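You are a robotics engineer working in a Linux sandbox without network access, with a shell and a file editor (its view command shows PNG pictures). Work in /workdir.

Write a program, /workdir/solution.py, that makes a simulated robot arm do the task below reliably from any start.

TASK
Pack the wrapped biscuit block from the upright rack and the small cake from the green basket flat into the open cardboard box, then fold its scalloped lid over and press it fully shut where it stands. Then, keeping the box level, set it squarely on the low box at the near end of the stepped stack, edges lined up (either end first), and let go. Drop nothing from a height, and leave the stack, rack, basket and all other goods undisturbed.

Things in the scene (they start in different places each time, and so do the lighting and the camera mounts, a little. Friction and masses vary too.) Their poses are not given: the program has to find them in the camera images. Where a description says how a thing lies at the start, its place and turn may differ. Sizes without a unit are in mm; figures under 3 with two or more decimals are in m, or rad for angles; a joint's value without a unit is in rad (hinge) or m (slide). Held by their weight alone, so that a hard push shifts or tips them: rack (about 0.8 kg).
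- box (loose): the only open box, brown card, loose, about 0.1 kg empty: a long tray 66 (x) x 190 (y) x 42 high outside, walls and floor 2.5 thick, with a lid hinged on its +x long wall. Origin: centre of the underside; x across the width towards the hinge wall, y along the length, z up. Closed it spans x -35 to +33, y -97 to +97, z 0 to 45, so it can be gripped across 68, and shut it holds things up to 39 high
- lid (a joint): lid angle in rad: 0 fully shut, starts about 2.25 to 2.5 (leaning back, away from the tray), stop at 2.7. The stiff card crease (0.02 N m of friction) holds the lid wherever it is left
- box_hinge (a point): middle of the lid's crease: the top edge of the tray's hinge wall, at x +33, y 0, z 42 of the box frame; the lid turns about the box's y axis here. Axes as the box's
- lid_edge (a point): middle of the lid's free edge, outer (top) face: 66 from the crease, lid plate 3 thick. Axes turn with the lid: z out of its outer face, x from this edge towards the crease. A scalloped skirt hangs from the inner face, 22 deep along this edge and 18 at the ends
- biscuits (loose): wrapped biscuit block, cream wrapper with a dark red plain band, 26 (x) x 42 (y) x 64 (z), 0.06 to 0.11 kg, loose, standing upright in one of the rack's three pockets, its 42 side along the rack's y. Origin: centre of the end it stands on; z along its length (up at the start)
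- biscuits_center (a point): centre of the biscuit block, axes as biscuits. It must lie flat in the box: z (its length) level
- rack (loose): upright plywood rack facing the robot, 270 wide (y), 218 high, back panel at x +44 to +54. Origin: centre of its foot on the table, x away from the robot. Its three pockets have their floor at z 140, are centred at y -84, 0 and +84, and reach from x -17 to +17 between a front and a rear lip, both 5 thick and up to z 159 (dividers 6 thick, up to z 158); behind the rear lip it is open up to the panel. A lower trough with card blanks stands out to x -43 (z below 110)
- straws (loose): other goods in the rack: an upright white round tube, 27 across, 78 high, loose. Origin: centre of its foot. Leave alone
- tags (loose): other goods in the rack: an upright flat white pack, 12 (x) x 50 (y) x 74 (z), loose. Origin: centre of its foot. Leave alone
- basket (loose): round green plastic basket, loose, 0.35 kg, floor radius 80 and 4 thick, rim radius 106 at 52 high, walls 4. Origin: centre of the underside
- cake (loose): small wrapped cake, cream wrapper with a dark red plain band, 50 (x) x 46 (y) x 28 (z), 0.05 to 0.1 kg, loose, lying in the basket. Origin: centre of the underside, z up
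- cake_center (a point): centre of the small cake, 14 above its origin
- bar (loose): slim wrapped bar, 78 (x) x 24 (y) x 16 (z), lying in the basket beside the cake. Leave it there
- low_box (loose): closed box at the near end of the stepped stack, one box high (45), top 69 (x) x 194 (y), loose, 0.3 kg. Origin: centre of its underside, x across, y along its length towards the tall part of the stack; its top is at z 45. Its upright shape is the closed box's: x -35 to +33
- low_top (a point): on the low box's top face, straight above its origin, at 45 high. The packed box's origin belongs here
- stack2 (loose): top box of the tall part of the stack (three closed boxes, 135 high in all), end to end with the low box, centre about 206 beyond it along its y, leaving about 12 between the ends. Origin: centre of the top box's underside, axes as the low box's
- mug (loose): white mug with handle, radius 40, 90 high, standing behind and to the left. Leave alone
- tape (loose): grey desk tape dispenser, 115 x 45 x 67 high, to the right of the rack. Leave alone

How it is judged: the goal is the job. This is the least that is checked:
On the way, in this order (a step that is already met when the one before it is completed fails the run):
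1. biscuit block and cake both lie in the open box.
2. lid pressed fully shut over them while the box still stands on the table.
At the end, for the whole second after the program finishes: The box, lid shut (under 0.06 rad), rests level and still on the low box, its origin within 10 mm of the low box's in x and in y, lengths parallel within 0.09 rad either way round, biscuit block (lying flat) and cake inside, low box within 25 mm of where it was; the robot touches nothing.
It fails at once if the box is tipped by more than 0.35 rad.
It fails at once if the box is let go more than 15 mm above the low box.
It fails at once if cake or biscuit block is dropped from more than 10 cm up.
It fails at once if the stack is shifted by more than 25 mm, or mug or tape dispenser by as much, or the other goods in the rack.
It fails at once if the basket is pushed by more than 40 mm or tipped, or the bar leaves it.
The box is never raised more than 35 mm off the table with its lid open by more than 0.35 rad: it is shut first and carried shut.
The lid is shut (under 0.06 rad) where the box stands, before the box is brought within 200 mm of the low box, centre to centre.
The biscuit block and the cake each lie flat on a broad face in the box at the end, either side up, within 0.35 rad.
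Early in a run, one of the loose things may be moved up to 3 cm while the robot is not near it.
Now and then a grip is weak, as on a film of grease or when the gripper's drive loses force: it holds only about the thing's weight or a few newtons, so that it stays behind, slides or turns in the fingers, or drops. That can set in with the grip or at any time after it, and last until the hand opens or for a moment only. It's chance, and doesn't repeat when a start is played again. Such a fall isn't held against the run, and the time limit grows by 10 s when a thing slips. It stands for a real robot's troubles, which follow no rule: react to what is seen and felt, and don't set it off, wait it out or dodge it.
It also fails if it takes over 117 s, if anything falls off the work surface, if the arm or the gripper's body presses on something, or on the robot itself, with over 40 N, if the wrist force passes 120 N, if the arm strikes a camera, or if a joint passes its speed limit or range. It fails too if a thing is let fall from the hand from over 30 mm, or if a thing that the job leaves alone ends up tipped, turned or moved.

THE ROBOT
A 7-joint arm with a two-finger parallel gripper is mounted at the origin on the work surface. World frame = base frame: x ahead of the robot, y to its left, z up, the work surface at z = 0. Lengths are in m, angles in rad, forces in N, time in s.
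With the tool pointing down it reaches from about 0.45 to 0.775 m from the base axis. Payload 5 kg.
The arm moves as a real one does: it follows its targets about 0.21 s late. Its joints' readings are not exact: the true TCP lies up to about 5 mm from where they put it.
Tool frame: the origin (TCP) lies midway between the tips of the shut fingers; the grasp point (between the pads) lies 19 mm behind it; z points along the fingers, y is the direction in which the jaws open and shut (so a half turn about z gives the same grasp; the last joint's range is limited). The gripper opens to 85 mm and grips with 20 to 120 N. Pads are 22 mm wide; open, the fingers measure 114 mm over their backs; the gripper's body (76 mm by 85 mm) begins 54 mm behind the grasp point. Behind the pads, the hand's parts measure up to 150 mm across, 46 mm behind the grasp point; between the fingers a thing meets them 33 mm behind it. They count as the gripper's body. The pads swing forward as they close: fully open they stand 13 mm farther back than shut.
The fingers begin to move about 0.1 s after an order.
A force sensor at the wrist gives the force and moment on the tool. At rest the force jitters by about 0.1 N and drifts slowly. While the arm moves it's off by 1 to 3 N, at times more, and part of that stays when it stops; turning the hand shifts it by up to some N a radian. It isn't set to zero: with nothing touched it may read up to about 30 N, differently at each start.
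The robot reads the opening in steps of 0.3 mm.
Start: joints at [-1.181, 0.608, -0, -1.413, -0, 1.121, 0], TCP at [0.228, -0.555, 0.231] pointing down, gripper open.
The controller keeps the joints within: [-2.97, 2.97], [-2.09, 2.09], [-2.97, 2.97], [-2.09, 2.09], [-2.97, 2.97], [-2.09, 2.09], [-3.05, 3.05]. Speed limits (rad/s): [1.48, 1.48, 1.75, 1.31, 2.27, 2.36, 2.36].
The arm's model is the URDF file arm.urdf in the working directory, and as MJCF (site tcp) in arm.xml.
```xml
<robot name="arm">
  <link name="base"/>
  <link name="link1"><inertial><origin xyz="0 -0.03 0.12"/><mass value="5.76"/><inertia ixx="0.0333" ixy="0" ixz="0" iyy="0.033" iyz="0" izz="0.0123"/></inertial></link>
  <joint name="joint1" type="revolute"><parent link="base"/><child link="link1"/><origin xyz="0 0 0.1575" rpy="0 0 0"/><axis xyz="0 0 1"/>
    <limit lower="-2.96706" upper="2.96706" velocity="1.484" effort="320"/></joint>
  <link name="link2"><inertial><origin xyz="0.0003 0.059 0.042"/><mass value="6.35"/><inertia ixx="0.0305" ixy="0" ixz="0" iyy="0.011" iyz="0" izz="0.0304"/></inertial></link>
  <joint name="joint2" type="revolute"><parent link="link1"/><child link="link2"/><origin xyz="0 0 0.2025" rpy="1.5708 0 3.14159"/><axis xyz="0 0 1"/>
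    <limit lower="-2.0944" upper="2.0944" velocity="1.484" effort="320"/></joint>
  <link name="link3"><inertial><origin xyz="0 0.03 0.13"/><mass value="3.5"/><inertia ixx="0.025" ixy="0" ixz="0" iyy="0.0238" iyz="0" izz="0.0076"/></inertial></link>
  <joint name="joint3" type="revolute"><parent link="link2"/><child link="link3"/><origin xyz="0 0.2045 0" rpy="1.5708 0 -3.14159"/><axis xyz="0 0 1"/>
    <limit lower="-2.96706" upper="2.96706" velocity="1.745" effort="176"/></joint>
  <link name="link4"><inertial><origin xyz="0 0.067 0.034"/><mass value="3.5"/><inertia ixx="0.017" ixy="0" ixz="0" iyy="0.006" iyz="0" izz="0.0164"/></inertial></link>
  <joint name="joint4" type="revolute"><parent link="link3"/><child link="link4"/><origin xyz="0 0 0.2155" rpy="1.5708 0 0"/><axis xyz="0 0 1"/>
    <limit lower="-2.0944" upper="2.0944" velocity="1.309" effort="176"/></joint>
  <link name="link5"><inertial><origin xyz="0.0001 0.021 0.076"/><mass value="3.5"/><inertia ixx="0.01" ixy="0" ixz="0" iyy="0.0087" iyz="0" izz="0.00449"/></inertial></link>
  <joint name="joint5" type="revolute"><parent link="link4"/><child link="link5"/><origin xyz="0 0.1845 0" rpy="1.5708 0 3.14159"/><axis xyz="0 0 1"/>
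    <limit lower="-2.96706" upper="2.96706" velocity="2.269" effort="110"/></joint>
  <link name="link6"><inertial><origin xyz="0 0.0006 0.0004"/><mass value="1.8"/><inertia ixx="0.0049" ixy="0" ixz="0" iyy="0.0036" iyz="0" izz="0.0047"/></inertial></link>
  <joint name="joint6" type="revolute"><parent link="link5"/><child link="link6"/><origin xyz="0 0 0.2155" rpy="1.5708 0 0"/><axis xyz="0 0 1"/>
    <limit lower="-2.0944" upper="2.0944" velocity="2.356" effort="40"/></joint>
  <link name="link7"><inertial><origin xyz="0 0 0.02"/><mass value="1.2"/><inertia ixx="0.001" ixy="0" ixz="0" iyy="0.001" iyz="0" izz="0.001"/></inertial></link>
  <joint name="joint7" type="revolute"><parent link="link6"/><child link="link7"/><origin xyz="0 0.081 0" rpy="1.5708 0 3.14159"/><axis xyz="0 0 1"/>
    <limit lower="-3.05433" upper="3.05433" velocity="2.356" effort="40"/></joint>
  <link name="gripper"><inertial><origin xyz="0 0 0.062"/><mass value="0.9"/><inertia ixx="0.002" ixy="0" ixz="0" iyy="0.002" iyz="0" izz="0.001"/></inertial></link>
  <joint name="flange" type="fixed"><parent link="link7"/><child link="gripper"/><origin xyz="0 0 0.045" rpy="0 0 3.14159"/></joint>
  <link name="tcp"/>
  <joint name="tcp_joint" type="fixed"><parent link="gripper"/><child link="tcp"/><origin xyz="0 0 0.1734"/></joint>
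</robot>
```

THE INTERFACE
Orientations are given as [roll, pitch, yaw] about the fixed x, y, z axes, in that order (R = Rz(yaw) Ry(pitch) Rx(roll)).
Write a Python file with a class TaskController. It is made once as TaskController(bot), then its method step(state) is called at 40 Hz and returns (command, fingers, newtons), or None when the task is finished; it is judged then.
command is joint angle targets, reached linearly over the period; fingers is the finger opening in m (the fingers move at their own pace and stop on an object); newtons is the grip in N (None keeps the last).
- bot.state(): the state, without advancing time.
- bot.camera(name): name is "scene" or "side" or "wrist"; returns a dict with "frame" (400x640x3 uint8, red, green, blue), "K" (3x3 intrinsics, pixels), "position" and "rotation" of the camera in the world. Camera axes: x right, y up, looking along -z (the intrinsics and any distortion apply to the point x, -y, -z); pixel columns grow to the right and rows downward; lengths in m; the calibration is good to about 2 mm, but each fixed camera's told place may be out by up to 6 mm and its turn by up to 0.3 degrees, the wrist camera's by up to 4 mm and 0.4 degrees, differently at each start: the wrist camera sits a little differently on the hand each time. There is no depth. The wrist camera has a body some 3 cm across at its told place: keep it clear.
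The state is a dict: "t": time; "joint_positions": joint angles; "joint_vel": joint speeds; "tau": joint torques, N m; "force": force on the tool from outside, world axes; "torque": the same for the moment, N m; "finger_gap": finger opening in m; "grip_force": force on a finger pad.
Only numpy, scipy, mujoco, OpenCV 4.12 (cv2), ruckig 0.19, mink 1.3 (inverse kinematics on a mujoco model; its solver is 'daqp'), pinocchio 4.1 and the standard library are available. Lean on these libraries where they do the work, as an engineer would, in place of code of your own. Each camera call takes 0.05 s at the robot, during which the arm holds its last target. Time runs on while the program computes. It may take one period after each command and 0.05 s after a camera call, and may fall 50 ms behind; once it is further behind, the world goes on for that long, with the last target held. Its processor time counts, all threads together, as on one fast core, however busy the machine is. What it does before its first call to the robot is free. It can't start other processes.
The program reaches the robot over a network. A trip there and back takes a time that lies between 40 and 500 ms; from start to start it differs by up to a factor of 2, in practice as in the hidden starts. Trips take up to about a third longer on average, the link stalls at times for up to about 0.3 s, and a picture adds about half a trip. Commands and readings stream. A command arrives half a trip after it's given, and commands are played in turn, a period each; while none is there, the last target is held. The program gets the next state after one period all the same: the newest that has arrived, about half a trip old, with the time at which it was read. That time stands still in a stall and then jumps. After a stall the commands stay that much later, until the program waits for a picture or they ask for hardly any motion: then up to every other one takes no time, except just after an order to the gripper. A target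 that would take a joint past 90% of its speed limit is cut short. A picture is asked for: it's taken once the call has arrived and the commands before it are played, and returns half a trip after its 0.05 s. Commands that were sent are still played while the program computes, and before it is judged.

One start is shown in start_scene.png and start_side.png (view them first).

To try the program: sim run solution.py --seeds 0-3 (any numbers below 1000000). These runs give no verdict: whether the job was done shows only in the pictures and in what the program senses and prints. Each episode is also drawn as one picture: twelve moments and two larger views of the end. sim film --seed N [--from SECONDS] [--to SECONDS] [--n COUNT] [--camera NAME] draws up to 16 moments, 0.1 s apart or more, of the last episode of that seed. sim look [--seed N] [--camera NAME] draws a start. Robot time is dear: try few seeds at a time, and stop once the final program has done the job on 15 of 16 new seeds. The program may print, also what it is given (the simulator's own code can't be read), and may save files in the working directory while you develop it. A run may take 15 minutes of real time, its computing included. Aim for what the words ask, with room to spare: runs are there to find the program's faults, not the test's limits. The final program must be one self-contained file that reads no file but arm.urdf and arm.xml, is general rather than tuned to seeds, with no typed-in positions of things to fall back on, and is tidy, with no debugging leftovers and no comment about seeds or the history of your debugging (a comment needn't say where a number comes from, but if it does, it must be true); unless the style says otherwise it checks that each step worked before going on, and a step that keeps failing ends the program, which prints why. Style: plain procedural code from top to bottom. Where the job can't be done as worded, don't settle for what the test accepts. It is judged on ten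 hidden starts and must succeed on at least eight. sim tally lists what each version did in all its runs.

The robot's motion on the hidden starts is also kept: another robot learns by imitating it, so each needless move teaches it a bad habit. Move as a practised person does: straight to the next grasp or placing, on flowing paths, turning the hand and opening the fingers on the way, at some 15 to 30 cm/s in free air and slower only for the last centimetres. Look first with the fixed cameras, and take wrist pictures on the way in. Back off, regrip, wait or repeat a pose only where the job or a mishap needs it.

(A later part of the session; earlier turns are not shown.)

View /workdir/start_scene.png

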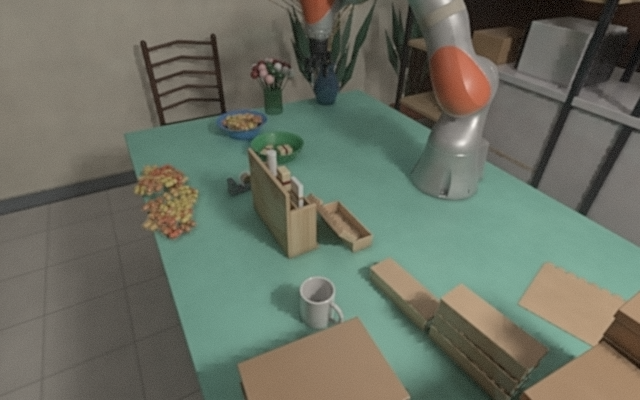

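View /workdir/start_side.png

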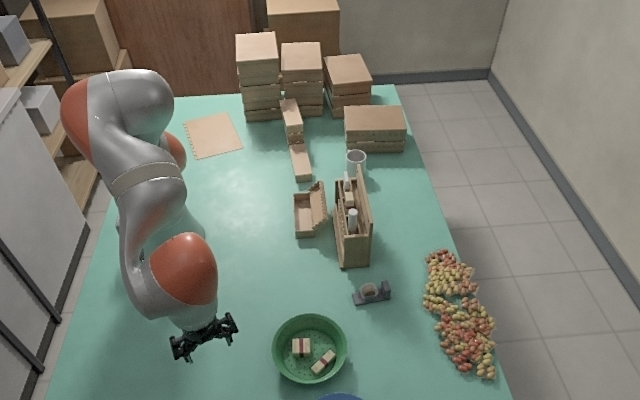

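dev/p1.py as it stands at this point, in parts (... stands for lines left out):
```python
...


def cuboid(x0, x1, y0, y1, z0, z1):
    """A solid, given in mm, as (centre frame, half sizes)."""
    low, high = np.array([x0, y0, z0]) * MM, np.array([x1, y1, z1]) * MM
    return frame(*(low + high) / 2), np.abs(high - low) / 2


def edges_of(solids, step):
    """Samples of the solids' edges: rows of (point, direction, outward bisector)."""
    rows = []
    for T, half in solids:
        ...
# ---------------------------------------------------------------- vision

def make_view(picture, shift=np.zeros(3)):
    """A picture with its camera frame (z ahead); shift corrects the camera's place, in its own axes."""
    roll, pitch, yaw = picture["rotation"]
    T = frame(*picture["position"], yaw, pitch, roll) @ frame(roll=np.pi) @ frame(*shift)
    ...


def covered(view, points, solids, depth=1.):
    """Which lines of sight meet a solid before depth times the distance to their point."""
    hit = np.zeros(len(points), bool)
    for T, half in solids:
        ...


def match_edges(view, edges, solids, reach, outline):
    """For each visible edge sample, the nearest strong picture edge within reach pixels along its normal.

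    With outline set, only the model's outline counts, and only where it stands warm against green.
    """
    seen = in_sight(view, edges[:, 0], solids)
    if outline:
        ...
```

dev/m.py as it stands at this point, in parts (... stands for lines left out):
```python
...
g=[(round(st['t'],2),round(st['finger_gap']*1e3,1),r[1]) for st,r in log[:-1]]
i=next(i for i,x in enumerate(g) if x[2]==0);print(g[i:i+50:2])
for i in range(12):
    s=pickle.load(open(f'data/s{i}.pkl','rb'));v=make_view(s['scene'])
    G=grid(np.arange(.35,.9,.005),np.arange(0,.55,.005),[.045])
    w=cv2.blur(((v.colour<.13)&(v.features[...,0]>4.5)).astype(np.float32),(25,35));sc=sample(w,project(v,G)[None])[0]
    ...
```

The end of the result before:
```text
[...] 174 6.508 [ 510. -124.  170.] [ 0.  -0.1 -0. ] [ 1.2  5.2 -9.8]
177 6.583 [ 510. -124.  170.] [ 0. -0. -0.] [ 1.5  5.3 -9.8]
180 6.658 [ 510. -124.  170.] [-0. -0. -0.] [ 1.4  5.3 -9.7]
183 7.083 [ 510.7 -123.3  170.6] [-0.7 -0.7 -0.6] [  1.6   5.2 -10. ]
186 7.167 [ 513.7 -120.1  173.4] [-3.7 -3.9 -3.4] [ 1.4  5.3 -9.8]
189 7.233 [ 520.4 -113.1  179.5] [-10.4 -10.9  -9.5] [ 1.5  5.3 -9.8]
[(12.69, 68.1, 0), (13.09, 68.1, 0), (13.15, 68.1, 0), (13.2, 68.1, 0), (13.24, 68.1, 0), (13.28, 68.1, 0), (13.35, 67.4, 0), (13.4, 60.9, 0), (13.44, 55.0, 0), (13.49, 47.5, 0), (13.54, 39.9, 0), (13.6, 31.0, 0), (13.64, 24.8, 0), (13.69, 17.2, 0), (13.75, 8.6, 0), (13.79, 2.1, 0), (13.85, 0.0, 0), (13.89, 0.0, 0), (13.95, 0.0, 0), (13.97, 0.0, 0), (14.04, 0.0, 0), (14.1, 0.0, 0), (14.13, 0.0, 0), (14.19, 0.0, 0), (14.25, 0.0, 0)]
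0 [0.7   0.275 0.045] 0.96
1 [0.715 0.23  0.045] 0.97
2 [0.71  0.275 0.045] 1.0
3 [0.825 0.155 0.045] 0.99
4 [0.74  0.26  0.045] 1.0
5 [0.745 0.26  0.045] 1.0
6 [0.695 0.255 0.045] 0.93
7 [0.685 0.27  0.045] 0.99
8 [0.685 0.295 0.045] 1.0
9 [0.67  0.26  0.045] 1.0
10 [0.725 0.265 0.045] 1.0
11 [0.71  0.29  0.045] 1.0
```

```bash
cd /workdir; cat > solution.py <<'E'
"""Pack the cake and the biscuit block into the open box, shut its lid and set it on the low box.

The fixed cameras give rough places; wrist pictures on the way in give exact ones. The job is written as
generators that yield one command per period: do_job, at the bottom, is the whole sequence.

A hand pose is (x, y, z, yaw, tilt, lean). Yaw is the heading of the hand's camera side, tilt swings the
fingers towards that side about the jaw axis, and lean swings them along the jaw axis.
A thing's pose is (x, y, z, yaw, pitch, roll, lid angle).
"""
import itertools
from types import SimpleNamespace as Record

import cv2
import mink
import mujoco
import numpy as np
from scipy.spatial.transform import Rotation

cv2.setNumThreads(1)

MM = 1e-3
EYE = np.eye(4)
PERIOD = 0.025
FAST, MEDIUM, SLOW = 0.27, 0.15, 0.06   # m/s
TURN_SPEED = 1.4                        # rad/s
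JOINT_SPEED = 0.8 * np.array([1.48, 1.48, 1.75, 1.31, 2.27, 2.36, 2.36])
OPEN = 85 * MM
GRIP = 40                               # N
BUMP = 25                               # N of unexpected force that stops a move
TRIES = 4


class Mishap(Exception):
    """A step went wrong and may be tried again."""


class GiveUp(Exception):
    """The job cannot go on."""


# ---------------------------------------------------------------- geometry

def frame(x=0., y=0., z=0., yaw=0., pitch=0., roll=0.):
    T = np.eye(4)
    T[:3, :3] = Rotation.from_euler("xyz", [roll, pitch, yaw]).as_matrix()
    T[:3, 3] = x, y, z
    return T


def pose_of(x=0., y=0., z=0., yaw=0., pitch=0., roll=0., lid=0.):
    return np.array([x, y, z, yaw, pitch, roll, lid], float)


def hand_pose(point, yaw, tilt=0., lean=0.):
    return np.array([*point, yaw, tilt, lean], float)


def hand_frame(pose):
    return frame(*pose[:4], -pose[4], np.pi + pose[5])


def apply(T, points):
    return np.asarray(points) @ T[:3, :3].T + T[:3, 3]


def on(pose, x, y, z):
    """World place of a point given in a thing's own frame."""
    return apply(frame(*pose[:6]), [x, y, z])


def raised(pose, height):
    return pose + [0, 0, height, 0, 0, 0]


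def grid(*axes):
    return np.stack(np.meshgrid(*axes, indexing="ij"), -1).reshape(-1, len(axes))


def span(half, step):
    return step * np.arange(-round(half / step), round(half / step) + 1)


def wrap(angle, period=2 * np.pi):
    return (angle + period / 2) % period - period / 2


def ramp(values, low, high):
    return np.clip((values - low) / (high - low), 0, 1)


def cuboid(x0, x1, y0, y1, z0, z1):
    """A solid, given in mm, as (centre frame, half sizes)."""
    low, high = np.array([x0, y0, z0]) * MM, np.array([x1, y1, z1]) * MM
    return frame(*(low + high) / 2), np.abs(high - low) / 2


def moved(T, solids):
    return [(T @ centre, half) for centre, half in solids]


def corners(T, half):
    return apply(T, grid((-1, 1), (-1, 1), (-1, 1)) * half)


def clearance(points, solids):
    """Least signed distance from the points to the solids."""
    least = np.inf
    for T, half in solids:
        beyond = np.abs((points - T[:3, 3]) @ T[:3, :3]) - half
        least = min(least, (np.linalg.norm(beyond.clip(0), axis=1) + beyond.max(1).clip(None, 0)).min())
    return least


def edges_of(solids, step):
    """Samples of the solids' edges: rows of (point, direction, outward bisector)."""
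    rows = []
    for T, half in solids:
        for a, sb, sc in itertools.product(range(3), (-1, 1), (-1, 1)):
            b, c, n = (a + 1) % 3, (a + 2) % 3, int(round(2 * half[a] / step))
            middle = T[:3, 3] + sb * half[b] * T[:3, b] + sc * half[c] * T[:3, c]
            outward = (sb * T[:3, b] + sc * T[:3, c]) / np.sqrt(2)
            rows += [(middle + ((2 * i + 1) / n - 1) * half[a] * T[:3, a], T[:3, a], outward) for i in range(n)]
    return np.array(rows).reshape(-1, 3, 3)


def shape(solids, step, marks=(), lid=(), skirts=()):
    """A model to look for. Marks only add edges; lid and skirts turn about the crease, and skirts only hide."""
    return Record(solids=list(solids), edges=edges_of([*solids, *marks], step),
                  lid=[*lid, *skirts], lid_edges=edges_of(lid, step))


def lid_frame(angle):
    return frame(33 * MM, 0, 42 * MM, pitch=angle)


def posed(model, pose, base=EYE):
    """Edges and solids of a model at a pose that is taken in the frame base."""
    T = base @ frame(*pose[:6])
    edges, solids = [], []
    for F, rows, parts in (T, model.edges, model.solids), (T @ lid_frame(pose[6]), model.lid_edges, model.lid):
        rows = rows @ F[:3, :3].T
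        rows[:, 0] += F[:3, 3]
        edges.append(rows)
        solids += moved(F, parts)
    return np.vstack(edges), solids


# ---------------------------------------------------------------- the things and the hand

def wrapped_good(name, size, band, slot=0.):
    """A wrapped block about its centre: x crosses the band, z is its thickness. slot is its y in the box."""
    half, band = np.array(size) * MM / 2, band * MM / 2
    across = np.array([-.8 * half[0], -(half[0] + band) / 2.2, 0, (half[0] + band) / 2.2, .8 * half[0]])
    axes = [across, np.array([-.7, 0, .7]) * half[1], np.array([-.5, .5]) * half[2]]
    points, normals = [], []
    for a, sign in itertools.product(range(3), (-1, 1)):
        face = grid(*[[sign * half[a]] if i == a else axes[i] for i in range(3)])
        points.append(face)
        normals.append(np.tile(sign * np.eye(3)[a], (len(face), 1)))
    points = np.vstack(points)
    return Record(name=name, half=half, band=band, slot=slot * MM, points=points, normals=np.vstack(normals),
                  on_band=points[:, 0] == 0, edges=edges_of([(EYE, half)], 16 * MM))


CAKE = wrapped_good("cake", (50, 46, 28), 11, slot=39)
BISCUITS = wrapped_good("biscuit block", (64, 42, 26), 14, slot=-35)
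BAR = wrapped_good("bar", (78, 24, 16), 11)
FLAT, ON_SIDE, ON_END = EYE, frame(roll=np.pi / 2), frame(pitch=np.pi / 2)

TRAY = [cuboid(-33, -30.5, -95, 95, 0, 42), cuboid(30.5, 33, -95, 95, 0, 42), cuboid(-33, 33, -95, -92.5, 0, 42),
        cuboid(-33, 33, 92.5, 95, 0, 42), cuboid(-33, 33, -95, 95, 0, 2.5)]
OPEN_BOX = shape(TRAY, 7 * MM, lid=[cuboid(-68, 0, -97, 97, 0, 3)],
                 skirts=[cuboid(-68, -66, -97, 97, -22, 0), cuboid(-68, 0, -97, -95, -18, 0),
                         cuboid(-68, 0, 95, 97, -18, 0)])
SHUT_BOX = shape([cuboid(-33, 33, -95, 95, 0, 42), cuboid(-35, 33, -97, 97, 24, 45)], 5 * MM)
STACK = shape([cuboid(-35, 33, -97, 97, 0, 45), cuboid(-35, 33, 109, 303, 0, 135)], 6 * MM)
RACK = shape([cuboid(-32, 44, -135, 135, 0, 161), cuboid(44, 54, -135, 135, 0, 218),
              cuboid(-43, 54, -135, 135, 0, 6)], 10 * MM)
RACK_ROOM = [cuboid(-24, 54, -135, 135, 0, 161), cuboid(-43, 54, -135, 135, 0, 50), cuboid(-32, 54, -135, -125, 0, 161),
             cuboid(-32, 54, 125, 135, 0, 161), cuboid(44, 54, -135, 135, 0, 218)]
RACK_GOODS = [cuboid(-17, 17, -125, 125, 140, 218)]
BASKET_WALL = [part for a in np.arange(16) * np.pi / 8
               for part in moved(frame(yaw=a) @ frame(76 * MM, pitch=.46), [cuboid(0, 4, -21, 21, 0, 58)])]
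POCKETS = np.array([-84, 0, 84]) * MM
BOX_FLOOR, BASKET_FLOOR, POCKET_FLOOR, BOX_HEIGHT = 2.5 * MM, 4 * MM, 140 * MM, 45 * MM


def pad_setback(gap):
    """How far the fingertips stand behind the TCP as they swing open on their links."""
    link = 57 * MM
    return link - np.sqrt(link ** 2 - (gap / 2 - 6.5 * MM) ** 2)


def hand_solids(gap):
    """What the hand may hide from the wrist camera, in the tool frame."""
    g, tip = gap / 2 / MM, -pad_setback(gap) / MM
    solids = [cuboid(-39, 39, -44, 44, -170, -68)]
    for s in -1, 1:
        solids += [cuboid(-12, 12, s * (g - .5), s * (g + 15), tip - 40, tip + 1),
                   cuboid(-21, 21, s * (g - 2), s * (g + 33), -110, tip - 35)]
    return solids


def hand_probes(gap):
    """Points on the outside of the fingers, the body and the camera, in the tool frame."""
    g, tip = gap / 2 / MM, -pad_setback(gap) / MM
    rows = [(11, g, tip), (11, g + 7.5, tip), (8, g + 14.5, tip - 10), (9, g + 22, tip - 30), (10, g + 31, tip - 51),
            (14, 62 + g / 3, -75), (38, 43, -73), (38, 43, -120)]
    points = [(sx * x, sy * y, z) for x, y, z in rows for sx in (-1, 0, 1) for sy in (-1, 1)]
    return np.array([*points, (97, -12, -141), (82, -12, -126)]) * MM


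def pad_outline():
    """The edges of the open pads that the wrist camera sees against the table, without their rounded corners."""
    pads = shape([cuboid(-11, 9, s * 42.6, s * 50, -50, -13) for s in (-1, 1)], 1.5 * MM)
    x, y, z = pads.edges[:, 0].T / MM
    inner = np.abs(y) < 42.7
    tips = (z > -13.1) & (inner | (x > 8.9)) & (x > -8)
    backs = inner & (x < -10.9) & (z > -38) & (z < -17)
    pads.edges = pads.edges[tips | backs]
    return pads


# ---------------------------------------------------------------- vision

def make_view(picture, shift=(0, 0, 0)):
    """A picture with its camera frame (z ahead); shift corrects the camera's place, in its own axes."""
    roll, pitch, yaw = picture["rotation"]
    T = frame(*picture["position"], yaw, pitch, roll) @ frame(roll=np.pi) @ frame(*shift)
    rgb = picture["frame"].astype(np.float32)
    r, g, b = cv2.split(cv2.GaussianBlur(rgb, (0, 0), .7))
    # Hue holds under glare and shade, in degrees: band 0, card 40, wood and cream 50 to 115, basket 143, table 160.
    hue = wrap(np.degrees(np.arctan2(g - b, r - g)) - 120, 360) + 120
    return Record(T=T, K=picture["K"], hue=hue, colour=np.hypot(g - b, r - g) / (g + 15), blockers=[],
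                  features=cv2.merge([np.log(rgb.mean(2) + 15), (r - g) / 75, (g - b) / 150]))


def project(view, points):
    local = (points - view.T[:3, 3]) @ view.T[:3, :3]
    return local[..., :2] / np.maximum(local[..., 2:], MM) * np.diag(view.K)[:2] + view.K[:2, 2]


def sample(image, pixels, outside=0.):
    return cv2.remap(image, pixels.astype(np.float32), None, cv2.INTER_LINEAR, borderValue=outside)


def covered(view, points, solids, depth=1.):
    """Which lines of sight meet a solid before depth times the distance to their point."""
    hit = np.zeros(len(points), bool)
    for T, half in solids:
        eye = (view.T[:3, 3] - T[:3, 3]) @ T[:3, :3]
        ray = (points - view.T[:3, 3]) @ T[:3, :3] + 1e-12
        a, b = (.1 * MM - half - eye) / ray, (half - .1 * MM - eye) / ray
        enter, leave = np.minimum(a, b).max(1), np.maximum(a, b).min(1)
        hit |= (enter < leave) & (enter < depth) & (leave > 0)
    return hit


def in_sight(view, points, solids=()):
    pixels = project(view, points)
    inside = ((pixels > 4) & (pixels < np.array(view.hue.shape[::-1]) - 5)).all(1)
    return inside & ~covered(view, points, [*solids, *view.blockers])


def silhouette(view, solids):
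    mask = np.zeros(view.hue.shape, np.uint8)
    for solid in solids:
        pixels = project(view, corners(*solid)).clip(-9999, 9999)
        cv2.fillConvexPoly(mask, cv2.convexHull(pixels.round().astype(np.int32)), 1)
    return mask > 0


def match_edges(view, edges, solids, reach, outline):
    """For each visible edge sample, the nearest strong picture edge within reach pixels along its normal.

    With outline set, only the model's outline counts, and only where it stands warm against green.
    """
    seen = in_sight(view, edges[:, 0], solids)
    if outline:
        seen &= ~covered(view, edges[:, 0] + MM * edges[:, 2], solids, np.inf)
    index = np.flatnonzero(seen)
    if not len(index):
        return index, np.zeros((0, 2)), np.zeros((0, 2)), np.zeros(0), np.zeros(0)
    points = edges[index, 0]
    pixels = project(view, points)
    along = project(view, points + MM * edges[index, 1]) - pixels
    along /= np.linalg.norm(along, axis=1, keepdims=True) + 1e-9
    normal = along[:, ::-1] * [-1, 1]
    normal *= np.sign(((project(view, points + MM * edges[index, 2]) - pixels) * normal).sum(1, keepdims=True))

    steps = np.arange(-reach - 1.5, reach + 1.6, .5)
    line = pixels[:, None] + steps[:, None] * normal[:, None]
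    profile = sum(sample(view.features, line + k * along[:, None]) for k in (-1.5, 0, 1.5)) / 3
    change = profile[:, 4:] - profile[:, :-4]
    if outline:
        strength = np.maximum(-change[..., 1], 0) * (sample(view.hue, line[:, 2:-2] + 3 * normal[:, None]) > 125)
    else:
        strength = np.linalg.norm(change, axis=2)
    before, here, after, steps = strength[:, :-2], strength[:, 1:-1], strength[:, 2:], steps[3:-3]
    merit = np.where((here >= before) & (here > after), here, 0) * np.exp(-(steps / reach) ** 2)
    best = np.arange(len(index)), merit.argmax(1)
    subpixel = (.25 * (after - before) / np.maximum(2 * here - before - after, 1e-6))[best].clip(-.5, .5)
    return index, pixels, normal, steps[best[1]] + subpixel, (merit[best] > 0) * ramp(here[best], .04, .2)


def fit(views, model, pose, spread, reaches, base=EYE, outline=False):
    """Pull a model's edges onto the pictures' edges; spread is how far each pose entry may be off (0: fixed).

    Returns the pose and its support: the share of the visible edges that the pictures confirm.
    """
    prior, pose, free = pose, pose.copy(), np.flatnonzero(spread)
    stiffness = 4 / spread[free] ** 2
    for reach in reaches:
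        edges, solids = posed(model, pose, base)
        nudged = [posed(model, pose + 1e-4 * np.eye(7)[i], base)[0][:, 0] for i in free]
        slopes, offsets, weights = [], [], []
        for view in views:
            index, pixels, normal, offset, weight = match_edges(view, edges, solids, reach, outline)
            slopes.append(np.stack([((project(view, p[index]) - pixels) * normal).sum(1) / 1e-4 for p in nudged], 1))
            offsets.append(offset)
            weights.append(weight)
        J, offset, weight = np.vstack(slopes), np.concatenate(offsets), np.concatenate(weights)
        step = np.zeros(len(free))
        for scale in reach, reach / 2, reach / 3, reach / 3:
            weighted = J.T * weight / (1 + ((offset - J @ step) / scale) ** 2) ** 2
            step = np.linalg.solve(weighted @ J + np.diag(stiffness), weighted @ offset + stiffness * (prior - pose)[free])
        pose[free] += step
    return pose, float(weight @ (np.abs(offset - J @ step) < 1.3) / max(len(offset), 15))


def warm_mask(view):
    """1 on card and wood, 0 on green. What is hidden counts as nearly 1, so that it shows no outline."""
    mask = ramp(view.hue, 138, 113)
    mask[silhouette(view, view.blockers)] = .9
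    return mask


def placed(points, places):
    """The points turned and shifted by each of the places (x, y, yaw)."""
    x, y, yaw = places.T[:, :, None]
    px, py, pz = points.T
    return np.stack([x + np.cos(yaw) * px - np.sin(yaw) * py, y + np.sin(yaw) * px + np.cos(yaw) * py, 0 * x + pz], -1)


def search(views, model, pose, places):
    """The pose, from among and around the places (x, y, yaw), at which the model best fills a warm outline."""
    masks = [warm_mask(view) for view in views]
    solids = posed(model, pose * [0, 0, 1, 0, 1, 1, 1])[1]
    core = np.array([T[:3, 3] + s * half[1] * T[:3, 1] for T, half in solids[:2] for s in (-.6, 0, .6)])
    filled = sum(sample(mask, project(view, placed(core, places[i:i + 30000])), .9).mean(1)
                 for view, mask in zip(views, masks) for i in [0]) / len(views)
    places = places[np.argsort(-filled)[:2500]]
    for margin, step, keep, size in (14, 50, 12, 1), (10, 25, 6, .5), (7, 25, 6, .25), (5, 25, 1, 0):
        edges = edges_of(solids, step * MM)
        inner, outer = (placed(edges[:, 0] + s * margin * MM * edges[:, 2], places) for s in (-1, 1))
        score = sum((2 * sample(mask, project(view, inner), .9) - sample(mask, project(view, outer), .9)).mean(1)
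                    for view, mask in zip(views, masks))
        places = places[np.argsort(-score)[:keep]]
        places = (places[:, None] + size * grid(span(8 * MM, 8 * MM), span(8 * MM, 8 * MM), span(.07, .07))).reshape(-1, 3)
    found = pose.copy()
    found[[0, 1, 3]] = places[0]
    return found


def refind(view, model, pose, spread, within=40 * MM):
    """Exact pose and support, from a wrist view, of a card or wooden thing that is known roughly."""
    if within:
        places = pose[[0, 1, 3]] + grid(span(within, 10 * MM), span(within, 10 * MM), span(6 * within, .08))
        pose = search([view], model, pose, places)
    return fit([view], model, pose, spread, (16, 10, 6, 4, 3, 2), outline=True)


def find_basket(view):
    """Centre of the basket: the circle around the largest patch of its green, taken at the height of its rim."""
    green = ((view.hue > 130) & (view.hue < 150) & (view.colour > .12)).astype(np.uint8)
    green = cv2.morphologyEx(green, cv2.MORPH_OPEN, np.ones((5, 5)))
    for contour in sorted(cv2.findContours(green, cv2.RETR_EXTERNAL, cv2.CHAIN_APPROX_NONE)[0], key=len)[::-1]:
        rays = np.c_[contour[:, 0], np.ones(len(contour))] @ np.linalg.inv(view.K).T @ view.T[:3, :3].T
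        rim = view.T[:3, 3] + rays * (52 * MM - view.T[2, 3]) / rays[:, 2:]
        centre, radius = cv2.minEnclosingCircle((rim[:, :2] / MM).astype(np.float32))
        if 92 < radius < 120:
            return np.array(centre) * MM
    return None


def find_pocket(views, rack):
    """The y of the rack's pocket whose good is not white on top."""
    tops = np.array([apply(frame(*rack[:6]), grid(span(6 * MM, 6 * MM), y + span(24 * MM, 6 * MM), [212 * MM]))
                     for y in POCKETS])
    return POCKETS[sum(np.percentile(sample(view.colour, project(view, tops)), 10, axis=1) for view in views).argmax()]


def resting(good, centre, reach, step, yaws, floor, rests=(FLAT,)):
    """Candidate frames of a good that rests on a floor around a centre."""
    shifts = grid(centre[0] + span(reach, step), centre[1] + span(reach, step), [0])
    batches = []
    for rest, yaw in itertools.product(rests, yaws):
        batch = np.tile(frame(z=floor + np.abs(rest[2, :3]) @ good.half, yaw=yaw) @ rest, (len(shifts), 1, 1))
        batch[:, :3, 3] += shifts
        batches.append(batch)
    return np.concatenate(batches)


def likeness(view, good, frames, backdrop):
    """How well each frame explains the picture: cream faces, the red band, and an end to both at the outline."""
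    band = ramp(view.hue, 32, 12) * ramp(view.colour, .1, .18)
    cream = ramp(view.hue, backdrop + 2, backdrop + 9) * ramp(view.hue, 135, 120) * ramp(view.colour, .05, .1)
    either = cv2.morphologyEx(np.maximum(band, cream), cv2.MORPH_CLOSE, np.ones((5, 5)))
    hidden = silhouette(view, view.blockers)
    for image in band, cream, either:
        image[hidden] = .5
    turns, centres = frames[:, :3, :3].transpose(0, 2, 1), frames[:, None, :3, 3]
    pixels = project(view, good.points @ turns + centres)
    towards = view.T[:3, 3] - centres
    facing = ((good.normals @ turns) * towards).sum(2).clip(0) * np.where(good.on_band, 3, 1)
    faces = (np.where(good.on_band, sample(band, pixels), sample(cream, pixels)) * facing).sum(1) / facing.sum(1)
    inner, outer = (sample(either, project(view, (good.edges[:, 0] + s * 4 * MM * good.edges[:, 2]) @ turns + centres))
                    for s in (-1, 1))
    return faces + 1.5 * (inner - outer).mean(1)


def spot(view, good, frames, spread, backdrop=44., axes=EYE, keep=3):
    """Refine the likeliest candidate frames; returns the best frame and its merit. spread is along the axes."""
    score, results = likeness(view, good, frames, backdrop), []
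    for _ in range(keep):
        start = frames[score.argmax()]
        base = axes.copy()
        base[:3, 3] = start[:3, 3]
        turn = np.linalg.inv(base) @ start
        model = shape([(turn, good.half)], 3.5 * MM, marks=[(turn, np.array([good.band, *good.half[1:]]))])
        pose, support = fit([view], model, pose_of(), spread, (7, 4, 3, 2), base)
        results.append((base @ frame(*pose[:6]) @ turn, support))
        alike = np.abs(np.einsum("nij,ij->nj", frames[:, :3, :3], start[:3, :3])).min(1) > .97
        score[alike & (np.linalg.norm(frames[:, :3, 3] - start[:3, 3], axis=1) < 7 * MM)] = -np.inf
    merit = likeness(view, good, np.array([T for T, _ in results]), backdrop) + [s for _, s in results]
    return results[merit.argmax()][0], float(merit.max())


def hue_of(view, model, pose):
    return float(np.median(view.hue[silhouette(view, posed(model, pose)[1]) & ~silhouette(view, view.blockers)]))


# ---------------------------------------------------------------- the arm

def make_rig(bot):
    model = mujoco.MjModel.from_xml_path("arm.xml")
    elbow_up = mink.PostureTask(model, cost=[0, 0, .05, 0, 0, 0, 0])
    elbow_up.set_target(np.zeros(7))
    return Record(bot=bot, arm=mink.Configuration(model), reading=mink.Configuration(model),
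                  tasks=[mink.FrameTask("tcp", "site", 1., .2, lm_damping=1e-3), elbow_up],
                  limits=[mink.ConfigurationLimit(model, min_distance_from_limits=.015)],
                  state=None, pose=None, gap=OPEN, held_width=0., shift=np.zeros(3), mount=EYE)


def measured_hand(rig):
    rig.reading.update(rig.state["joint_positions"])
    return rig.reading.get_transform_frame_to_world("tcp", "site").as_matrix()


def reachable(pose):
    """Whether the elbow can span the distance from shoulder to wrist, and the last joint make the turn."""
    wrist = apply(hand_frame(pose), [0, 0, -.2994])
    return .421 < np.linalg.norm(wrist - [0, 0, .36]) < .81 and abs(pose[3] - np.arctan2(wrist[1], wrist[0])) < 2.8


def eased(pose):
    """The pose with as little of its tilt and lean given up as brings it within reach."""
    options = [pose * [1, 1, 1, 1, share, share] for share in np.linspace(1, 0, 9)]
    return next((option for option in options if reachable(option)), pose)


def command(rig):
    return rig.arm.q.copy(), rig.gap, GRIP


def hold(rig, seconds):
    for _ in range(round(seconds / PERIOD)):
        yield command(rig)


def steer(rig, pose):
    """One period's step to a pose, or several where a joint would be too fast."""
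    before = rig.arm.q.copy()
    rig.tasks[0].set_target(mink.SE3.from_matrix(hand_frame(pose)))
    for _ in range(2):
        rig.arm.integrate_inplace(mink.solve_ik(rig.arm, rig.tasks, 1., "daqp", 1e-6, limits=rig.limits), 1.)
    rig.pose = pose
    count = max(1, int(np.ceil((np.abs(rig.arm.q - before) / JOINT_SPEED / PERIOD).max())))
    for q in np.linspace(before, rig.arm.q, count + 1)[1:]:
        yield q, rig.gap, GRIP


def leg(pose, speed=FAST, blend=0., gap=None):
    """A straight piece of a move. blend rounds the corner at its end; the fingers go to gap as it starts."""
    return Record(pose=pose, speed=speed, blend=blend, gap=gap)


def timed_path(start, legs):
    """The poses, one per period, along the legs with their corners rounded, and the leg that each lies on."""
    poses, owners = [start], [0]
    for i, piece in enumerate(legs):
        if not piece.blend:
            poses.append(piece.pose)
            owners.append(i)
            continue
        ends = [piece.pose + (other - piece.pose) * min(most, piece.blend / (np.linalg.norm((other - piece.pose)[:3]) + 1e-9))
                for other, most in ((poses[-1], 1.), (legs[i + 1].pose, .7))]
        for s in np.linspace(0, 1, 9):
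            poses.append((1 - s) ** 2 * ends[0] + 2 * s * (1 - s) * piece.pose + s ** 2 * ends[1])
            owners.append(i + (s > .5))
    poses, owners = np.array(poses), np.array(owners)
    steps, speeds = np.diff(poses, axis=0), np.array([piece.speed for piece in legs])[owners[1:]]
    times = np.r_[0, np.cumsum(np.maximum(np.linalg.norm(steps[:, :3], axis=1) / speeds,
                                          np.linalg.norm(steps[:, 3:], axis=1) / TURN_SPEED) + 1e-6)]
    ticks = np.linspace(0, times[-1], int(np.ceil(times[-1] / PERIOD)) + 1)[1:]
    return np.stack([np.interp(ticks, times, column) for column in poses.T], 1), owners[np.searchsorted(times, ticks)]


def lost_grip(rig):
    return rig.held_width > 0 and rig.state["finger_gap"] < rig.held_width - 7 * MM


def move(rig, *legs):
    """Flow along the legs. A bump, or losing the held thing, stops the arm and raises a Mishap."""
    path, owners = timed_path(rig.pose, legs)
    window = np.hanning(15)[1:-1]
    recent, calm, trail = [rig.pose] * len(window), rig.state["force"], [rig.pose]
    for pose, owner in zip([*path, *[path[-1]] * len(window)], [*owners, *[owners[-1]] * len(window)]):
        if legs[owner].gap is not None:
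            rig.gap = legs[owner].gap
        if np.linalg.norm(rig.state["force"] - calm) > BUMP:
            for earlier in trail[:-30:-1]:
                yield from steer(rig, earlier)
            raise Mishap("the hand bumped into something")
        if lost_grip(rig):
            rig.lost_at = measured_hand(rig)[:3, 3]
            for _ in window:
                recent = [*recent[1:], recent[-1]]
                yield from steer(rig, window @ recent / window.sum())
            raise Mishap("it slipped from the fingers")
        recent = [*recent[1:], pose]
        yield from steer(rig, window @ recent / window.sum())
        trail.append(rig.pose)


def settle(rig):
    """Hold until the readings show the arm at its target."""
    for _ in range(50):
        if np.linalg.norm(measured_hand(rig)[:3, 3] - rig.pose[:3]) < 1.2 * MM:
            return
        yield command(rig)


def grasp(rig, width):
    """Close the fingers and check that they stop on something of this width."""
    yield from hold(rig, .15)
    rig.gap, gaps = 0., []
    for _ in range(80):
        yield command(rig)
        gaps.append((rig.state["t"], rig.state["finger_gap"]))
        now, gap = gaps[-1]
        still = gap < gaps[0][1] - 2 * MM and any(t < now - .07 and g - gap < .5 * MM for t, g in gaps)
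        if still or gap < width - 7 * MM:
            break
    if abs(gap - width) > 6 * MM:
        raise Mishap(f"the fingers stopped at {gap / MM:.0f} mm, not at {width / MM:.0f}")
    rig.held_width = gap


def release(rig, gap):
    """Open the fingers to gap and check that they have let go."""
    width, rig.held_width, rig.gap = rig.held_width, 0., gap
    yield from hold(rig, .3)
    for _ in range(60):
        if rig.state["finger_gap"] > width + 1.5 * MM:
            return
        yield command(rig)


def wrist_view(rig):
    view = make_view(rig.bot.camera("wrist"), rig.shift)
    view.hand = view.T @ np.linalg.inv(rig.mount)
    view.blockers = moved(view.hand, hand_solids(rig.held_width or rig.gap))
    return view


# ---------------------------------------------------------------- first look

def calibrate_wrist(rig):
    """Find where the wrist camera sits from where it sees the open fingertips."""
    view, hand = make_view(rig.bot.camera("wrist")), measured_hand(rig)
    offset, support = fit([view], pad_outline(), pose_of(), pose_of(.01, .01, .01), (16, 12, 8, 4, 2, 2), hand)
    if support > .5:
        rig.shift = -view.T[:3, :3].T @ hand[:3, :3] @ offset[:3]
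    else:
        print("The fingertips are unclear in the wrist picture: using the camera's told place.")
    rig.mount = np.linalg.inv(hand) @ view.T @ frame(*rig.shift)


def survey(views):
    """Rough poses of everything from the side and scene views."""
    places = grid(np.arange(.3, .85, .016), np.arange(-.55, .55, .016), span(.84, .14))
    found = []
    for name, model, lid in ("rack", RACK, 0), ("stack", STACK, 0), ("box", OPEN_BOX, 2.37):
        pose = search(views, model, pose_of(lid=lid), places)
        pose, support = fit(views, model, pose, pose_of(.01, .01, 0, .1), (4, 3, 2), outline=True)
        if support < .1:
            raise GiveUp(f"the {name} is not to be seen")
        found.append(pose)
        for view in views:
            view.blockers += posed(model, pose)[1]
    world = Record(rack=found[0], stack=found[1], box=found[2], basket=find_basket(views[0]), where={})
    if world.basket is None:
        raise GiveUp("the basket is not to be seen")
    world.pocket = find_pocket(views, world.rack)
    look_in_basket(views[0], world)
    return world


def look_in_basket(view, world):
    """Find the cake and the bar; returns the merit of the cake's fit."""
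    for good in BAR, CAKE:
        frames = resting(good, world.basket, 54 * MM, 6 * MM, np.arange(12) * np.pi / 12, BASKET_FLOOR)
        world.where[good.name], merit = spot(view, good, frames, pose_of(.01, .01, .001, .2), keep=2)
    return merit


# ---------------------------------------------------------------- packing

def obstacles(world, but):
    """The solids that the fingers must miss when they take a good."""
    solids = [*moved(frame(*world.rack[:6]), RACK_ROOM), *moved(frame(*world.basket), BASKET_WALL),
              *posed(OPEN_BOX, world.box)[1], *posed(STACK, world.stack)[1]]
    return solids + [(world.where[good.name], good.half) for good in (CAKE, BISCUITS, BAR)
                     if good is not but and good.name in world.where]


def incline(T, jaw_axis, yaw):
    """How steeply the broad face of a good rises towards the heading yaw, between -0.7 and pi - 0.7."""
    along = T[:3, 1 - jaw_axis]
    return (np.arctan2(along[2], along[:2] @ [np.cos(yaw), np.sin(yaw)]) + .7) % np.pi - .7


def plan_grasp(rig, world, good, preferred_yaw):
    """The best way to take a good as it lies, with the jaws along one of its two broad axes.

    A good that lies flat goes into the box flat, with the jaws along the box. One that stands is turned about
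    the jaw axis on the way, set down on an edge well past its tipping point, and settles flat as it is let go.
    The block on end can only be held across the box, where the fingers don't fit beside it: they stay above the rim.
    """
    T, solids, options = world.where[good.name], obstacles(world, good), []
    top = np.abs(T[2, :3]).argmax()
    tips = T[:3, 3] + np.sign(T[2, top]) * T[:3, top] * (good.half[top] - (13 if top == 2 else 15) * MM)
    for jaw_axis, turn, spare in itertools.product((0, 1), range(-2, 3), (20 * MM, 10 * MM)):
        jaws, width = T[:3, jaw_axis], 2 * good.half[jaw_axis]
        yaw = np.arctan2(jaws[0], -jaws[1]) + turn * np.pi
        across = good is BISCUITS and jaw_axis == 1
        slope = incline(T, jaw_axis, yaw)
        set_slope = .87 if across else .6 * (slope > .7)
        tilt = .62 * (slope - set_slope) if abs(slope - set_slope) > .2 else .15
        pose = eased(hand_pose(tips, yaw, tilt))
        if abs(jaws[2]) > .65 or not reachable(pose):
            continue
        if not set_slope:
            pose[4] = min(pose[4], eased(hand_pose(on(world.box, 0, good.slot, .015), world.box[3], tilt))[4])
        pose[:3] += pad_setback(width) * hand_frame(pose)[:3, 2]
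        room = clearance(apply(hand_frame(pose), hand_probes(width + spare)), solids)
        cost = abs(yaw - preferred_yaw) + 500 * max(0, 5 * MM - room) + 2 * (spare < 15 * MM) \
            + 8 * abs(jaws[2]) + 20 * (across and slope < .3)
        options.append(Record(cost=cost, pose=pose, width=width, gap=width + spare, jaw_axis=jaw_axis,
                              across=across, set_slope=set_slope))
    if not options:
        raise GiveUp(f"the {good.name} lies out of reach")
    return min(options, key=lambda option: option.cost)


def plan_set_down(world, good, grip, in_hand):
    """The hand pose at which the held good touches the box's floor, so that it comes to lie in its slot."""
    yaw = world.box[3] + np.pi / 2 * grip.across
    pose = hand_pose(on(world.box, -3 * MM * grip.across, good.slot, BOX_FLOOR + .5 * MM), yaw)
    tilt = grip.set_slope - incline(hand_frame(pose) @ in_hand, grip.jaw_axis, yaw)
    pose[4] = eased(raised(pose, .02) + [0, 0, 0, 0, np.clip(tilt, -.5, .4), 0])[4]
    T = hand_frame(pose) @ in_hand
    points = corners(T, good.half)
    centre = T[:3, 3]
    if grip.set_slope:
        edge = points[np.argsort(points[:, 2])[:2]].mean(0)
        centre = edge + (good.half[1 - grip.jaw_axis] + 2 * MM) * np.array([np.cos(yaw), np.sin(yaw), 0])
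    pose[:3] += pose[:3] - [*centre[:2], points[:, 2].min()]
    if grip.across:
        pose[2] = max(pose[2], world.box[2] + 42 * MM + 11 * MM * abs(np.sin(pose[4])))
    return pose


def look_at_box(view, world, within):
    pose, support = refind(view, OPEN_BOX, world.box, pose_of(.02, .02, .003, .1, lid=.1), within)
    if support < .25:
        raise Mishap("the box is unclear in the wrist picture")
    world.box = pose


def look_in_hand(view, good, expected):
    """Where the good sits in the tool frame now: it may have slid or turned between the pads."""
    pivot = frame(z=-8 * MM)
    frames = np.array([view.hand @ frame(x, 0, z) @ pivot @ frame(pitch=a) @ np.linalg.inv(pivot) @ expected
                       for x, z, a in grid(span(6 * MM, 6 * MM), np.arange(-3, 13, 3) * MM, span(1.2, .12))])
    T, merit = spot(view, good, frames, pose_of(.005, .001, .005, .01, .2, .01), axes=view.hand, keep=2)
    return np.linalg.inv(view.hand) @ T if merit > .9 else expected


def find_cake(rig, world):
    """Go over the cake in the basket and find it exactly."""
    preferred = (rig.pose[3] + world.box[3]) / 2
    above = eased(raised(plan_grasp(rig, world, CAKE, preferred).pose, .1))
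    yield from move(rig, leg(above, gap=OPEN))
    view = wrist_view(rig)
    basket = find_basket(view)
    if basket is not None and np.linalg.norm(basket - world.basket) < .05:
        world.basket = basket
    if look_in_basket(view, world) < .9:
        raise Mishap("the cake is unclear in the wrist picture")


def look_in_rack(view, world):
    """Find the biscuit block upright in its pocket; returns the merit of the fit."""
    frames = resting(BISCUITS, on(world.rack, 0, world.pocket, 0), 18 * MM, 3 * MM, world.rack[3] + span(.12, .12),
                     world.rack[2] + POCKET_FLOOR, [ON_END])
    world.where[BISCUITS.name], merit = spot(view, BISCUITS, frames, pose_of(.005, .005, .001, .1),
                                             hue_of(view, RACK, world.rack))
    return merit


def find_biscuits(rig, world):
    """Go over the rack and find the biscuit block exactly."""
    above = eased(hand_pose(on(world.rack, -.045, world.pocket, .275), world.rack[3], .44))
    yield from move(rig, leg(raised(rig.pose, .04), MEDIUM),
                    leg(eased(np.r_[rig.pose[:2], .25, rig.pose[3:]]), blend=.12, gap=62 * MM), leg(above))
    view = wrist_view(rig)
    world.rack, support = refind(view, RACK, world.rack, pose_of(.02, .02, .002, .1))
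    if support < .25:
        raise Mishap("the rack is unclear in the wrist picture")
    world.pocket = find_pocket([view], world.rack)
    if look_in_rack(view, world) < .9:
        raise Mishap("the biscuit block is unclear in the wrist picture")


def pack(rig, world, good):
    """Take a good from where it was last seen and lay it in the box."""
    grip = plan_grasp(rig, world, good, rig.pose[3])
    approach = grip.pose - np.r_[22 * MM * hand_frame(grip.pose)[:3, 2], 0, 0, 0]
    yield from move(rig, leg(raised(approach, .025), blend=.02, gap=grip.gap), leg(approach, MEDIUM), leg(grip.pose, SLOW))
    yield from grasp(rig, grip.width)
    in_hand = np.linalg.inv(hand_frame(grip.pose)) @ world.where[good.name]
    in_hand[1, 3] = 0

    above = plan_set_down(world, good, grip, in_hand)
    above = eased(np.r_[above[:2], .165 if grip.across else .14, above[3:]])
    if grip.pose[2] > POCKET_FLOOR:
        out = raised(grip.pose, .035)
        clear = out + (above - out) * [0, 0, 0, .5, .7, 0]
        clear[:2] -= .1 * np.array([np.cos(world.rack[3]), np.sin(world.rack[3])])
        way = [leg(raised(grip.pose, .022), .1), leg(out, MEDIUM, .012), leg(eased(clear), blend=.05)]
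    else:
        way = [leg(raised(grip.pose, .02), MEDIUM), leg(np.r_[grip.pose[:2], above[2], grip.pose[3:]], blend=.07)]
    yield from move(rig, *way, leg(above))

    view = wrist_view(rig)
    in_hand = look_in_hand(view, good, in_hand)
    view.blockers.append((view.hand @ in_hand, good.half + MM))
    look_at_box(view, world, 40 * MM)
    down = plan_set_down(world, good, grip, in_hand)
    yield from move(rig, leg(raised(down, .075), blend=.02), leg(raised(down, .02), MEDIUM), leg(down, SLOW))
    yield from hold(rig, .15)
    yield from release(rig, grip.width + 8 * MM)
    world.where[good.name] = frame(*world.box[:6]) @ frame(0, good.slot, BOX_FLOOR + good.half[2], np.pi / 2)


def lies_packed(world, good):
    T = np.linalg.inv(frame(*world.box[:6])) @ world.where[good.name]
    return abs(T[2, 2]) > .98 and (np.abs(corners(T, good.half)) < np.array([34, 96, 37]) * MM).all()


def look_in_box(view, world, good):
    """Find a good in or on the box, however it lies; returns the merit of the fit."""
    frames = np.concatenate([resting(good, on(world.box, 0, y, 0), 12 * MM, 6 * MM, world.box[3] + np.arange(8) * np.pi / 8,
                                     world.box[2] + BOX_FLOOR, (FLAT, ON_SIDE, ON_END)) for y in span(60 * MM, 30 * MM)])
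    world.where[good.name], merit = spot(view, good, frames, pose_of(.01, .01, .003, .2, .1, .1), hue_of(view, OPEN_BOX, world.box) + 2)
    return merit


def check_packing(rig, world):
    """Rise over the box, turned for the lid, and return the goods that don't lie flat in it."""
    above = hand_pose(on(world.box, .01, -.01, .125), world.box[3] + np.pi / 2)
    yield from move(rig, leg(np.r_[rig.pose[:2], max(rig.pose[2], .11), rig.pose[3:]], blend=.03), leg(above, gap=OPEN))
    view = wrist_view(rig)
    look_at_box(view, world, 10 * MM)
    return [good for good in (CAKE, BISCUITS) if look_in_box(view, world, good) < .9 or not lies_packed(world, good)]


# ---------------------------------------------------------------- the lid

def finger_at(box, x, y, z, lean):
    """The open hand's pose, jaws across the box, with the inner edge of its far fingertip at a point of the box."""
    pose = hand_pose(on(box, x, y, z), box[3] + np.pi / 2, 0, lean)
    pose[:3] -= hand_frame(pose)[:3, :3] @ [0, OPEN / 2, -pad_setback(OPEN)]
    return pose


def behind_lid(box, angle, y, depth, standoff, lean):
    """The pose in which the far pad faces the lid's free edge, its tip reaching depth past that edge."""
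    x, _, z = apply(lid_frame(angle), [-68 * MM, 0, 3 * MM])
    return finger_at(box, x + depth * np.sin(lean) + standoff * np.cos(lean), y,
                     z - depth * np.cos(lean) + standoff * np.sin(lean), -lean)


def plan_hook(world):
    """Where along the lid, how deep and how leant the finger gets behind it: plainly, unless the rack is close."""
    rack, options = moved(frame(*world.rack[:6]), RACK_ROOM + RACK_GOODS), []
    for y, depth, lean in itertools.product(span(75 * MM, 25 * MM), (16 * MM, 10 * MM), (0, .1, .2, .3)):
        pose = behind_lid(world.box, world.box[6], y, depth, 3 * MM, lean)
        room = min(clearance(apply(hand_frame(raised(pose, h)), hand_probes(OPEN)), rack) for h in (0, .02, .04))
        cost = 500 * max(0, 8 * MM - room) + 20 * abs(y) + 3 * lean + (depth < 15 * MM) + 100 * (not reachable(pose))
        options.append((cost, y, depth, lean))
    return min(options)[1:]


def shut_lid(rig, world):
    """Fold the lid over with the far finger in one stroke, press it home and check that it is down."""
    box, start = world.box, world.box[6]
    y, depth, lean = plan_hook(world)
    legs = [leg(behind_lid(box, start, y, -.025, 4 * MM, lean), blend=.015, gap=OPEN),
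            leg(behind_lid(box, start, y, depth, 3 * MM, lean), .08)]
    yield from move(rig, *legs)
    legs = []
    for angle in np.linspace(start - .05, 1.6, 8):
        share = (angle - 1.6) / (start - 1.6)
        legs.append(leg(behind_lid(box, angle, y, 10 * MM + share * (depth - 10 * MM), 0, share * lean), .09))
    for angle in np.linspace(1.45, .12, 10):
        share = angle / 1.6
        x, _, z = apply(lid_frame(angle), [-(50 + 8 * share) * MM, 0, 3 * MM])
        legs.append(leg(finger_at(box, x, y, z, .2 * (1 - share)), .1))
    shut = finger_at(box, -17 * MM, y, BOX_HEIGHT, .2)
    yield from move(rig, *legs, leg(raised(shut, 2 * MM), .04))

    free, pressed = rig.state["force"][2], False
    for depth in np.arange(-2 * MM, 4 * MM, 4 * MM * PERIOD):
        yield from steer(rig, raised(shut, -depth))
        pressed = rig.state["force"][2] - free > 4
        if pressed:
            break
    height = measured_hand(rig)[2, 3] - shut[2]
    print("press", pressed, height / MM, depth / MM)
    return pressed and height < 2.5 * MM


def look_at_shut_box(rig, world):
    """Rise over the shut box and find it exactly."""
    above = hand_pose(on(world.box, 0, 0, .085), world.box[3] + np.pi / 2)
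    yield from move(rig, leg(raised(rig.pose, .025), MEDIUM, .02), leg(above, gap=OPEN))
    pose, support = refind(wrist_view(rig), SHUT_BOX, world.box * [1, 1, 1, 1, 1, 1, 0], pose_of(.02, .02, .002, .1), 10 * MM)
    if support < .4:
        raise Mishap("the box does not look shut")
    world.box = pose


# ---------------------------------------------------------------- stacking

def plan_carry(world, lifted, in_hand):
    """The way to a pose just short of the low box and beside its line, from where the wrist camera sees its corner."""
    target = hand_frame(hand_pose(on(world.stack, 0, 0, 0), world.stack[3] + np.pi / 2))
    x, y, _ = apply(np.linalg.inv(frame(*world.stack[:6])), lifted[:3])
    straight = x * min(1, .12 / max(-y, MM))
    probes = np.vstack([hand_probes(68 * MM), apply(in_hand, SHUT_BOX.edges[::6, 0])])
    solids = [*moved(frame(*world.rack[:6]), RACK_ROOM + RACK_GOODS), posed(STACK, world.stack)[1][1]]
    options = []
    for side, bow in itertools.product((np.clip(straight, .052, .09), np.clip(straight, -.09, -.066)), (0, .03, .06, .1)):
        beside = hand_pose([*on(world.stack, side, -.12, 0)[:2], lifted[2]], world.stack[3] + np.pi / 2)
        middle = (lifted + beside) / 2
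        middle[:2] *= 1 - bow / np.linalg.norm(middle[:2])
        legs = [leg(middle, blend=.2), leg(beside)]
        path = timed_path(lifted, legs)[0]
        path = [*path[::-4]]
        room = clearance(np.vstack([apply(hand_frame(pose), probes) for pose in path]), solids)
        cost = abs(side - straight) + bow + 20 * max(0, .018 - room) + .3 * sum(not reachable(pose) for pose in path)
        options.append(Record(cost=cost, legs=legs))
    return min(options, key=lambda option: option.cost).legs


def stack_box(rig, world):
    """Take the shut box, carry it level to the low box and set it down on it."""
    take = hand_pose(on(world.box, -MM, 0, 9 * MM - pad_setback(68 * MM)), world.box[3] + np.pi / 2)
    yield from move(rig, leg(raised(take, .045), MEDIUM, .01, OPEN), leg(raised(take, .015), .1), leg(take, SLOW))
    yield from grasp(rig, 68 * MM)
    in_hand = np.linalg.inv(hand_frame(take)) @ frame(*world.box[:6])
    lifted = np.r_[take[:2], take[2] - world.box[2] + BOX_HEIGHT + .024, take[3:]]
    yield from move(rig, leg(lifted, MEDIUM, .02), *plan_carry(world, lifted, in_hand))

    view = wrist_view(rig)
    slip, support = fit([view], SHUT_BOX, pose_of(), pose_of(.001, .01, .01, .01, .01, .1), (30, 16, 8, 4, 3, 2),
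                        view.hand @ in_hand, outline=True)
    if support > .3:
        in_hand = in_hand @ frame(*slip[:6])
    view.blockers += moved(view.hand @ in_hand, [cuboid(-36, 34, -98, 98, 0, 46)])
    world.stack, support = refind(view, STACK, world.stack, pose_of(.02, .02, .001, .02), 0)
    if support < .3:
        raise Mishap("the low box is unclear in the wrist picture")

    T = frame(*world.stack[:6]) @ frame(z=BOX_HEIGHT + .3 * MM) @ np.linalg.inv(in_hand)
    down = hand_pose(T[:3, 3], rig.pose[3] + wrap(np.arctan2(T[1, 0], T[0, 0]) - rig.pose[3]), np.arcsin(T[2, 0]))
    yield from move(rig, leg(raised(down, .024), MEDIUM, .01), leg(down, .045))
    yield from hold(rig, .15)
    yield from release(rig, OPEN)
    world.box = world.stack + pose_of(z=BOX_HEIGHT)


def check_stacking(rig, world):
    """Rise clear of the box and return whether it sits squarely on the low box."""
    yield from move(rig, leg(raised(rig.pose, .04), .1), leg(raised(rig.pose, .1)))
    world.box, support = refind(wrist_view(rig), SHUT_BOX, world.box, pose_of(.02, .02, .002, .1), 0)
    off = apply(np.linalg.inv(frame(*world.stack[:6])), world.box[:3])
    print("final", off / MM, world.box[3] - world.stack[3], support)
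    return support > .3 and np.abs(off[:2]).max() < 6 * MM and abs(world.box[3] - world.stack[3]) < .05


# ---------------------------------------------------------------- the job

def do_job(rig):
    hand = measured_hand(rig)
    rig.arm.update(rig.state["joint_positions"])
    rig.pose = hand_pose(hand[:3, 3], np.arctan2(hand[1, 0], hand[0, 0]))
    calibrate_wrist(rig)
    world = rig.world = survey([make_view(rig.bot.camera(name)) for name in ("side", "scene")])

    yield from find_cake(rig, world)
    yield from pack(rig, world, CAKE)
    yield from find_biscuits(rig, world)
    yield from pack(rig, world, BISCUITS)
    print([g.name for g in (yield from check_packing(rig, world))])
    yield from shut_lid(rig, world)
    yield from look_at_shut_box(rig, world)
    yield from stack_box(rig, world)
    yield from check_stacking(rig, world)


class TaskController:
    def __init__(self, bot):
        self.rig = make_rig(bot)
        self.job = do_job(self.rig)

    def step(self, state):
        self.rig.state = state
        try:
            return next(self.job, None)
        except (GiveUp, Mishap) as reason:
            print(f"Stopped: {reason}.")
            return None
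E
python - <<'E'
s=open('solution.py').read()
s=s.replace("""    filled = sum(sample(mask, project(view, placed(core, places[i:i + 30000])), .9).mean(1)
                 for view, mask in zip(views, masks) for i in [0]) / len(views)
""","""    filled = sum(sample(mask, project(view, placed(core, places)), .9).mean(1) for view, mask in zip(views, masks))
""")
open('solution.py','w').write(s)
E
cat > dev/m.py <<'E'
from util import *
import solution as S
from solution import *
def gm(good,T): return (shape([(T,good.half)],3.5*MM,marks=[(T,np.array([good.band,*good.half[1:]]))]),pose_of())
ims=[]
for i in range(12):
    s=pickle.load(open(f'data/s{i}.pkl','rb'));t=time.time()
    vs=[make_view(s[c]) for c in('side','scene')];w=survey(vs)
    print(i,round(time.time()-t,2),w.rack[[0,1,3]].round(3),w.stack[[0,1,3]].round(3),w.box[[0,1,3]].round(3),w.basket.round(3),w.pocket)
    u=project(vs[0],np.r_[w.basket,0]).astype(int)
    if i<12: ims.append(overlay(S,s['side'],vs[0],[gm(CAKE,w.where['cake']),gm(BAR,w.where['bar'])],4,(u[1]-40,u[1]+30,u[0]-40,u[0]+40)))
for i in range(3):
    P,log,o=pickle.load(open(f'data/t{i}.pkl','rb'));P={p[0]:p for p in P}
    vs=[make_view(P[c][1]) for c in('side','scene')];w=survey(vs)
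    v=make_view(P['cake'][1]);t=time.time();b=find_basket(v);c0=w.where['cake'];print(b,w.basket,look_in_basket(v,w),time.time()-t,c0[:3,3]-w.where['cake'][:3,3])
    ims.append(overlay(S,P['cake'][1],v,[gm(CAKE,w.where['cake']),gm(BAR,w.where['bar'])],2,(100,260,230,390)))
    v=make_view(P['rack'][1]);t=time.time();r0=w.rack;w.rack,su=refind(v,RACK,w.rack,pose_of(.02,.02,.002,.1));print((w.rack-r0).round(4),su,w.pocket,find_pocket([v],w.rack),look_in_rack(v,w),time.time()-t)
    u=project(v,w.where['biscuit block'][:3,3]).astype(int)
    ims.append(overlay(S,P['rack'][1],v,[gm(BISCUITS,w.where['biscuit block'])],3,(u[1]-45,u[1]+45,u[0]-53,u[0]+53)))
    v=make_view(P['low'][1]);print('low',*refind(v,STACK,w.stack,pose_of(.02,.02,.001,.02),0),w.stack)
tile(ims,6)
E
python dev/m.py
```

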